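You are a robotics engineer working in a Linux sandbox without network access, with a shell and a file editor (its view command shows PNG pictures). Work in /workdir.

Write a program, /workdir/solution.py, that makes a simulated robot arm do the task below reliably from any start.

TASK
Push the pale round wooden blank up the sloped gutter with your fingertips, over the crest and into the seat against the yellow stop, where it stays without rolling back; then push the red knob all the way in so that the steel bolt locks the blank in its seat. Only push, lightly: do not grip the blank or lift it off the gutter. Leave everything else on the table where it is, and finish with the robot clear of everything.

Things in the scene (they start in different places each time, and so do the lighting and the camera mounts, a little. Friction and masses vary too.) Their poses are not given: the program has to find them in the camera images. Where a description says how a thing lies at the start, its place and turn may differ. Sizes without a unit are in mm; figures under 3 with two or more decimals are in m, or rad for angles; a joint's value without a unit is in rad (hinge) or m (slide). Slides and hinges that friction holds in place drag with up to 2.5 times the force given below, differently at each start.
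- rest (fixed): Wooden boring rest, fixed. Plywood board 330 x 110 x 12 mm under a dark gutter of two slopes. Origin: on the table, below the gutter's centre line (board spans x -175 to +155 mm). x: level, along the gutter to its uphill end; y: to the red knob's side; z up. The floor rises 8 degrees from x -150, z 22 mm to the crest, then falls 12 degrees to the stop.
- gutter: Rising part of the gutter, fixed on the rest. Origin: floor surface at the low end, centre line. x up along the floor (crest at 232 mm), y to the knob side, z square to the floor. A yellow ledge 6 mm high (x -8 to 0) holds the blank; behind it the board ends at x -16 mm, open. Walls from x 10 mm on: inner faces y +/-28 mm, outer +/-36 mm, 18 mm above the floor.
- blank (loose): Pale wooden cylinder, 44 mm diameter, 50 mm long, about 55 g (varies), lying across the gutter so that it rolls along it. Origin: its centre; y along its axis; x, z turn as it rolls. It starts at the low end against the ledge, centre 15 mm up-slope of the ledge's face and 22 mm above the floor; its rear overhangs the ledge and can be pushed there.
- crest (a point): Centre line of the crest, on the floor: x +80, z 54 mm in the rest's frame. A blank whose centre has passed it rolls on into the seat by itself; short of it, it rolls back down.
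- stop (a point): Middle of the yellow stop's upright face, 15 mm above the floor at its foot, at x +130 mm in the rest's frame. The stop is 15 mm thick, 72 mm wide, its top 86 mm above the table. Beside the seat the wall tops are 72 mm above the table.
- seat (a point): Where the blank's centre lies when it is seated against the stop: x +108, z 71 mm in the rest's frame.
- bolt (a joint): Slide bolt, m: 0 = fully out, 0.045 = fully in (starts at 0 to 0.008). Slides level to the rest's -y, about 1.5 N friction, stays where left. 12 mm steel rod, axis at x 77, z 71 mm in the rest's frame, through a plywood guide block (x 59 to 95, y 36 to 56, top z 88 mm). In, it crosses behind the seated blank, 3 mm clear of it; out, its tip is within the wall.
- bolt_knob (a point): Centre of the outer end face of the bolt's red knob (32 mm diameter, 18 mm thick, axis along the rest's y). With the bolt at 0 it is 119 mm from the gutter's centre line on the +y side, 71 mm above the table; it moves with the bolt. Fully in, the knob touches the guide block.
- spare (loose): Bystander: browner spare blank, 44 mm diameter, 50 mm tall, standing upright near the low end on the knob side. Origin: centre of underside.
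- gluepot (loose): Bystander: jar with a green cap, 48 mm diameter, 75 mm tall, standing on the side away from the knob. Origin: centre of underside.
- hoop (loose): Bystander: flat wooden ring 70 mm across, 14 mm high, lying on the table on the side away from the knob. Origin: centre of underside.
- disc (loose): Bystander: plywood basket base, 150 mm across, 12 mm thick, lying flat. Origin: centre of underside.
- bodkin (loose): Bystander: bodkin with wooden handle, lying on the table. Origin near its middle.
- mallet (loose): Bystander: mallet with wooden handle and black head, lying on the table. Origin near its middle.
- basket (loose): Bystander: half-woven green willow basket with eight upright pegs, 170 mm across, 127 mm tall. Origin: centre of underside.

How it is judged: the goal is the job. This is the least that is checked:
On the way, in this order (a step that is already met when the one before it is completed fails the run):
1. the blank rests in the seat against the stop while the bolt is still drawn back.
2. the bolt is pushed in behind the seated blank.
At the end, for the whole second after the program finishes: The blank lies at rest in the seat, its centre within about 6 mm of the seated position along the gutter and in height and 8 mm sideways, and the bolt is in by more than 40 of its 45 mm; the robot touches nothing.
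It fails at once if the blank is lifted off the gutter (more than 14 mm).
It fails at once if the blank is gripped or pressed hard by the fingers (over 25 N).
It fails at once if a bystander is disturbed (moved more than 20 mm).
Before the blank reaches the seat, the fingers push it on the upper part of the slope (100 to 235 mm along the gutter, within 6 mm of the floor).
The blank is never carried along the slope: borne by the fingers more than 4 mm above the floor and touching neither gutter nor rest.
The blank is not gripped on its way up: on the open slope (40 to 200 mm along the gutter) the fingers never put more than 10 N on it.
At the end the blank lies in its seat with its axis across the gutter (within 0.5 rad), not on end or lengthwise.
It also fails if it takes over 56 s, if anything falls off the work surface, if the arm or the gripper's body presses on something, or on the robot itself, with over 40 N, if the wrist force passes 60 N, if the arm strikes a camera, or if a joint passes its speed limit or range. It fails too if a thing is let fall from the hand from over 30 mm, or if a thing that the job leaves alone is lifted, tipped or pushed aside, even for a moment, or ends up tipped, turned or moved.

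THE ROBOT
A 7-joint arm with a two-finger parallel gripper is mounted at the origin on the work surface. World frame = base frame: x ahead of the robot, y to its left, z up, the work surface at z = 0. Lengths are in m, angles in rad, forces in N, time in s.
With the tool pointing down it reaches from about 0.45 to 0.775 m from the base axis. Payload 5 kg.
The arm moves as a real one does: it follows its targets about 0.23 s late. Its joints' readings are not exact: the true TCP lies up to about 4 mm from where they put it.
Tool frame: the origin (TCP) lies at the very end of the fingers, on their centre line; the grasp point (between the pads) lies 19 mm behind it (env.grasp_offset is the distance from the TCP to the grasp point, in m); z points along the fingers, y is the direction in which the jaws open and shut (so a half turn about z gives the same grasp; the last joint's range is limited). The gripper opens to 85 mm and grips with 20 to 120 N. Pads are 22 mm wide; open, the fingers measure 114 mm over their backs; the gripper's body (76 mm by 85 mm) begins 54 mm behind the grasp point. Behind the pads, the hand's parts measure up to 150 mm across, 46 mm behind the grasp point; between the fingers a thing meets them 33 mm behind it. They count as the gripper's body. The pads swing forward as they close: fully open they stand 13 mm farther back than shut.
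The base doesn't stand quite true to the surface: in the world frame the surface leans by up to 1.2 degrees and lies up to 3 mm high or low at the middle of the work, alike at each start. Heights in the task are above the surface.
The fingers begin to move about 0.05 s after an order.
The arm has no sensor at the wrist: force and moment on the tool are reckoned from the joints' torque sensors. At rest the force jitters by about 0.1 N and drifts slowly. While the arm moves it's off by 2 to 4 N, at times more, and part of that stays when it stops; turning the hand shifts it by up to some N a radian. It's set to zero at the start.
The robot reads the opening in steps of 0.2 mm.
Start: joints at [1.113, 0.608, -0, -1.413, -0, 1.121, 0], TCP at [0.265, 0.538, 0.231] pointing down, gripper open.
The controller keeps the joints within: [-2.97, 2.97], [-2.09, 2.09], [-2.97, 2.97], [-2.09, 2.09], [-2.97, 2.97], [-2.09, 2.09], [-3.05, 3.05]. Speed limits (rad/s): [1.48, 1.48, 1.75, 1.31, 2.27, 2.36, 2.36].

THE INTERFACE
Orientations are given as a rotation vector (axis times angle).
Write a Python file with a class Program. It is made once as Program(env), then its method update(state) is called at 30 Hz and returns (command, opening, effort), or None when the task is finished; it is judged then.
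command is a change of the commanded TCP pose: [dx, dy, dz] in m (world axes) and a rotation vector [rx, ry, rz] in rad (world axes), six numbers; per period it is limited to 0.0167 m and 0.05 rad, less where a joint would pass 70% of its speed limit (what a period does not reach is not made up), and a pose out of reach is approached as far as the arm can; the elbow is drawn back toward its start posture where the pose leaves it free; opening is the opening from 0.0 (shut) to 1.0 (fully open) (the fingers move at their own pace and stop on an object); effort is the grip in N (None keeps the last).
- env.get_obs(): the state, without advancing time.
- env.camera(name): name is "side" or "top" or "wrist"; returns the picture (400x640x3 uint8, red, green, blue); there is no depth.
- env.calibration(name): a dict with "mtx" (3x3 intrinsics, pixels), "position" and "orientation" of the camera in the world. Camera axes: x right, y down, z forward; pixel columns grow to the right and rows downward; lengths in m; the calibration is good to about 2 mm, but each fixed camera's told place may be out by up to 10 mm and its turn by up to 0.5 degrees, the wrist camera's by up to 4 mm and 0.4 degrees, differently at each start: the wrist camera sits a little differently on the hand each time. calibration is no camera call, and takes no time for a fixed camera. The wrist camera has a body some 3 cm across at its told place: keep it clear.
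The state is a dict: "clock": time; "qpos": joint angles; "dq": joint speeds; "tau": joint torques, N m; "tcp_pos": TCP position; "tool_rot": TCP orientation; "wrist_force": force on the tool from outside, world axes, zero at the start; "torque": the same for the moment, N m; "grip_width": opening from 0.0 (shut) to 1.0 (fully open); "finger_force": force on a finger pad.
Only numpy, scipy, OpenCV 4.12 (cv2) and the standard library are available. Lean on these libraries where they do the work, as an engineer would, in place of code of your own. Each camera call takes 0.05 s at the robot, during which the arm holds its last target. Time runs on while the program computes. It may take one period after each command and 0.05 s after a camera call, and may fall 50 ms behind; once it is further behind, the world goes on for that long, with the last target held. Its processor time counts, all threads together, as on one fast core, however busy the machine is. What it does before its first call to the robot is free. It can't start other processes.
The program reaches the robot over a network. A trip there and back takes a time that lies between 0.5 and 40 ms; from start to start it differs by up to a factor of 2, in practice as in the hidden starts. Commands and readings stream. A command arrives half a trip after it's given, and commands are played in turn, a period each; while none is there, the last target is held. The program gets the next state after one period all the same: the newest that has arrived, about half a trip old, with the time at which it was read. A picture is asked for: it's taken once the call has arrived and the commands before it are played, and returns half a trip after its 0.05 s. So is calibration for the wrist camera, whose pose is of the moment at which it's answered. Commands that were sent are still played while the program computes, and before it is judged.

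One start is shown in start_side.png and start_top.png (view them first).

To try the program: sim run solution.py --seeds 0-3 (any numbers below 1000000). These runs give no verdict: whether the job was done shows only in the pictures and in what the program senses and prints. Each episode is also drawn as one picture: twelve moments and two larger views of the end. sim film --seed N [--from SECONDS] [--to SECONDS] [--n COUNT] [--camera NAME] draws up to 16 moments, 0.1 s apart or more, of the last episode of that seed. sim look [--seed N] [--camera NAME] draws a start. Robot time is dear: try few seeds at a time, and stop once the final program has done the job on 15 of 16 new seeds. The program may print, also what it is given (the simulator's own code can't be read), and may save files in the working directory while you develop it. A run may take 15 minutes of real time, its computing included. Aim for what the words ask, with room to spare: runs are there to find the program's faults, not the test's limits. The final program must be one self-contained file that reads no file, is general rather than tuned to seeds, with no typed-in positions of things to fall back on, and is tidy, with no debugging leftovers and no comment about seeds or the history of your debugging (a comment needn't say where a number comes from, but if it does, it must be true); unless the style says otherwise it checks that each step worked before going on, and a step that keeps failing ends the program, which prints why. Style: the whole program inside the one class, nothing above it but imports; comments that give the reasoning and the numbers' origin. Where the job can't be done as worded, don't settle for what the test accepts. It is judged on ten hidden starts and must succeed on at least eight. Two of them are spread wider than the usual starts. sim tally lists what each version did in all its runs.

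View /workdir/start_side.png

View /workdir/start_top.png

```bash
cd /workdir; ls -la; sim --help; sim run --help; sim look --help; sim film --help; nproc; python3 -c "import cv2,scipy,numpy;print(cv2.__version__,scipy.__version__,numpy.__version__)"; python3 -c "import matplotlib"
```

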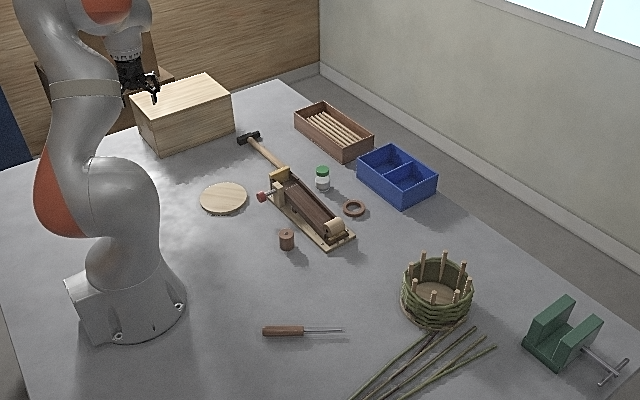

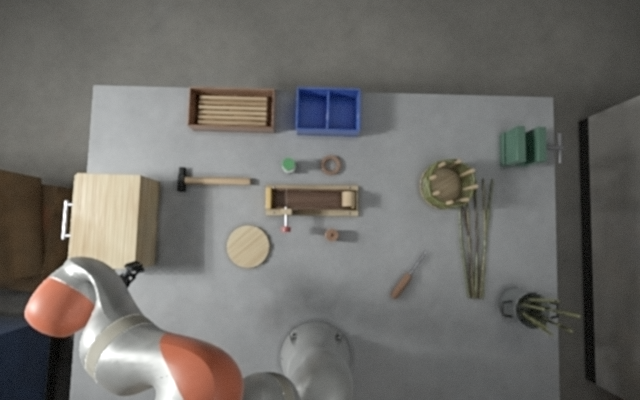

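```text
total 692
drwxr-xr-x  3 agent agent   4096 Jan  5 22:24 .
drwxr-xr-x 23 root  root    4096 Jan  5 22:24 ..
drwxr-xr-x  2 agent agent   4096 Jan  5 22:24 pics
-rw-r--r--  1 agent agent 386970 Jan  1  1970 start_side.png
-rw-r--r--  1 agent agent 303955 Jan  1  1970 start_top.png
usage: sim [-h] {run,look,film,tally} ...

positional arguments:
  {run,look,film,tally}

options:
  -h, --help            show this help message and exit
usage: sim run [-h] [--seeds SEEDS] [--film] program

positional arguments:
  program

options:
  -h, --help     show this help message and exit
  --seeds SEEDS
  --film
usage: sim look [-h] [--seed SEED] [--camera CAMERA]

options:
  -h, --help       show this help message and exit
  --seed SEED
  --camera CAMERA
usage: sim film [-h] [--seed SEED] [--from START] [--to STOP] [--n N]
                [--camera CAMERA]

options:
  -h, --help       show this help message and exit
  --seed SEED
  --from START
  --to STOP
  --n N
  --camera CAMERA
4
4.12.0 1.16.1 2.3.5
Traceback (most recent call last):
  File "<string>", line 1, in <module>
    import matplotlib
ModuleNotFoundError: No module named 'matplotlib'
```

```bash
cd /workdir; for s in 1 2 3 4 5 6 7 8 9 10 11 12; do sim look --seed $s --camera top; done; sim look --seed 1 --camera wrist; ls pics
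```

```text
picture: /workdir/pics/look_1.png
picture: /workdir/pics/look_2.png
picture: /workdir/pics/look_3.png
picture: /workdir/pics/look_4.png
picture: /workdir/pics/look_5.png
picture: /workdir/pics/look_6.png
picture: /workdir/pics/look_7.png
picture: /workdir/pics/look_8.png
picture: /workdir/pics/look_9.png
picture: /workdir/pics/look_10.png
picture: /workdir/pics/look_11.png
picture: /workdir/pics/look_12.png
picture: /workdir/pics/look_13.png
look_1.png
look_10.png
look_11.png
look_12.png
look_13.png
look_2.png
look_3.png
look_4.png
look_5.png
look_6.png
look_7.png
look_8.png
look_9.png
```

```bash
cd /workdir; python3 -c "
import cv2,numpy as np
I=[cv2.imread(f'pics/look_{i}.png') for i in range(1,13)]
print(I[0].shape)
cv2.imwrite('m.png',np.vstack([np.hstack(I[i:i+3]) for i in range(0,12,3)]))"
```

View /workdir/m.png

View /workdir/pics/look_13.png

```text
(400, 640, 3)
```

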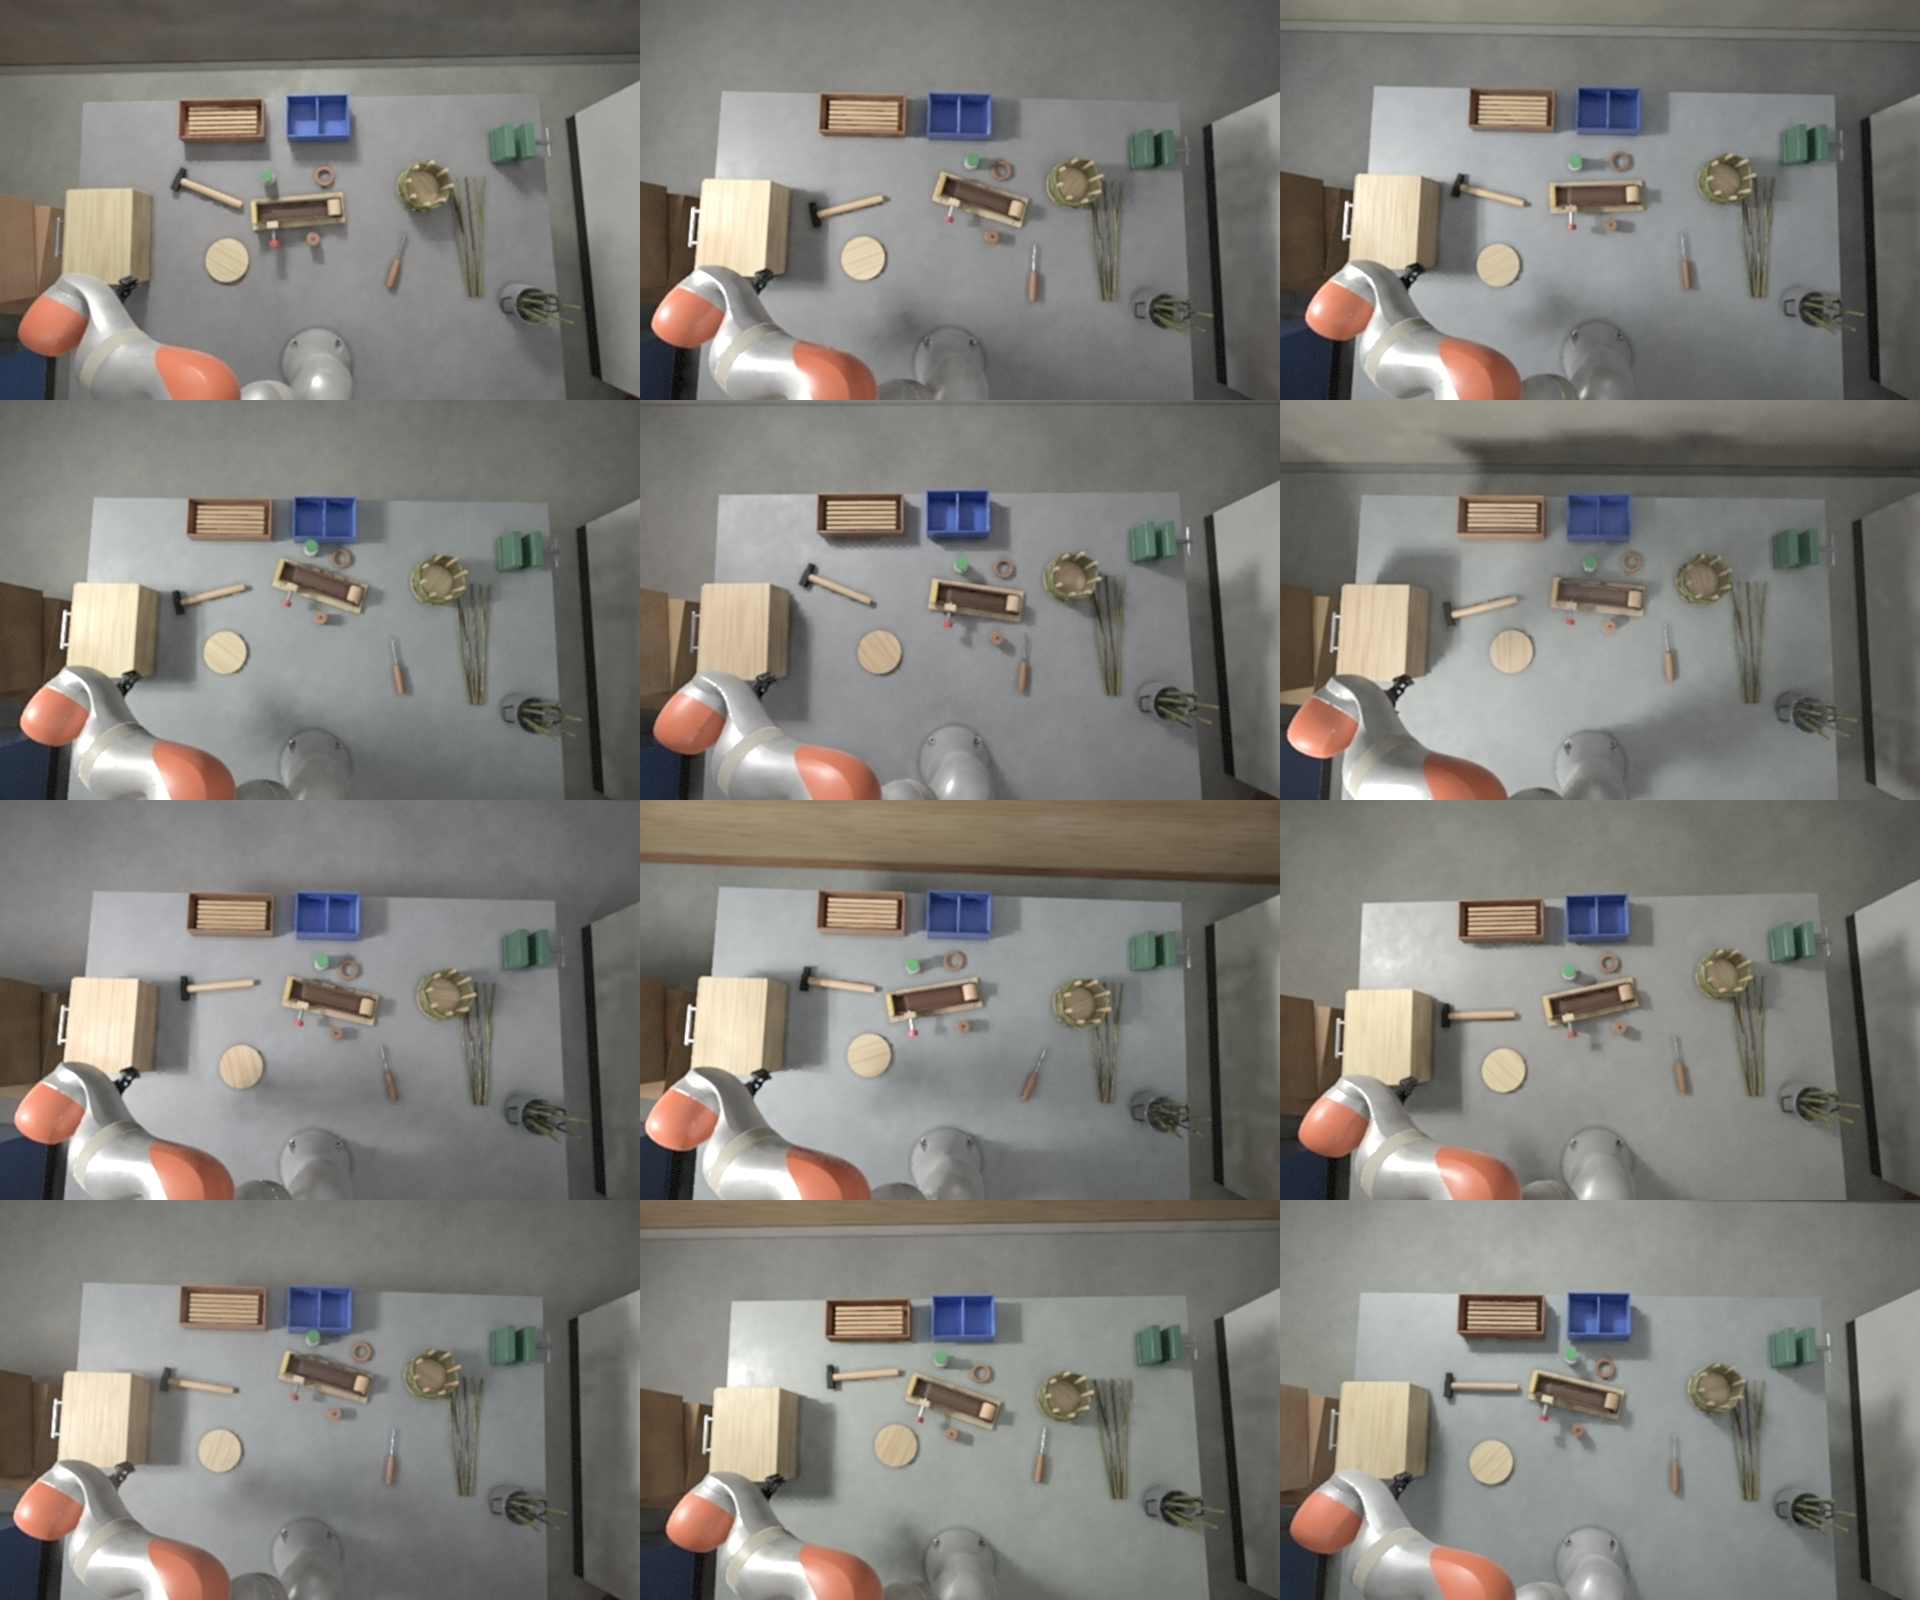

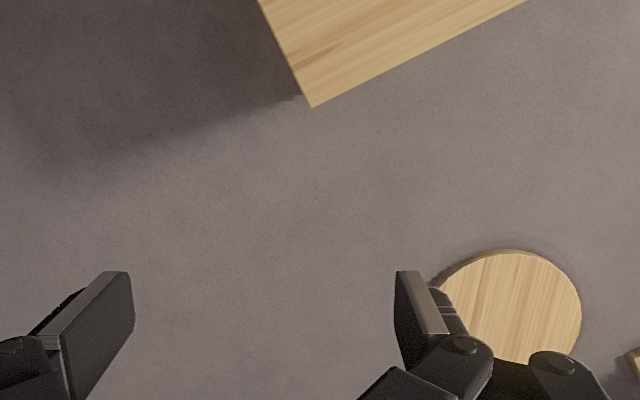

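```bash
cd /workdir; mkdir -p d; cat > p0.py <<'E'
import numpy as np, cv2, pickle
from scipy.spatial.transform import Rotation as R
np.set_printoptions(precision=4,suppress=True)
class Program:
    def __init__(s,env): s.env=env
    def update(s,st):
        print(st)
        for n in ('top','side','wrist'):
            c=s.env.calibration(n); print(n,c)
        T=R.from_rotvec(st['tool_rot'])
        print(T.as_matrix())
        print(T.inv().apply(c['position']-st['tcp_pos']), (T.inv()*R.from_rotvec(c['orientation'])).as_matrix())
        return None
E
sim run p0.py --seeds 1
```

```text
seed 1: ran (1.32 s)
  peaks (forces smoothed over 0.04 s; joint_speed as a share of its limit): {'wrist_N': 0.03, 'joint_speed': 0.0}
  printed:
    {'clock': 0.0, 'qpos': array([ 1.113 ,  0.6078,  0.    , -1.4132,  0.    ,  1.1206, -0.    ]), 'dq': array([-0.0006, -0.0001,  0.0006,  0.0009,  0.0005,  0.0013,  0.0002]), 'tau': array([ -0.4158, -58.303 ,  -0.7416,  23.9029,  -0.662 ,   0.0061,
             0.0074]), 'tcp_pos': array([0.2652, 0.5382, 0.2313]), 'tool_rot': array([ 2.6675,  1.6595, -0.0001]), 'wrist_force': array([0., 0., 0.]), 'torque': array([ 0.0038, -0.0087,  0.0026]), 'finger_force': 0.0, 'grip_width': 1.0012997658079625}
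    top {'mtx': array([[389.0026,   0.    , 312.5811],
           [  0.    , 389.0026, 202.5875],
           [  0.    ,   0.    ,   1.    ]]), 'position': array([0.4034, 0.01  , 1.3904]), 'orientation': array([-2.1426,  2.1873, -0.1085])}
    side {'mtx': array([[529.3746,   0.    , 316.5132],
           [  0.    , 529.3746, 199.4791],
           [  0.    ,   0.    ,   1.    ]]), 'position': array([-0.1182, -0.9864,  1.0747]), 'orientation': array([-2.1764,  0.7087, -0.2922])}
    wrist {'mtx': array([[438.7845,   0.    , 319.1743],
           [  0.    , 438.7845, 192.5356],
           [  0.    ,   0.    ,   1.    ]]), 'position': array([0.3108, 0.5947, 0.3745]), 'orientation': array([ 2.7882, -0.6499, -0.0924])}
    [[ 0.442  0.897 -0.   ]
     [ 0.897 -0.442 -0.   ]
     [-0.    -0.    -1.   ]]
    [ 0.0708  0.016  -0.1432] [[-0.0001 -0.9598 -0.2807]
     [ 1.     -0.0002  0.0004]
     [-0.0005 -0.2807  0.9598]]
1 run
```

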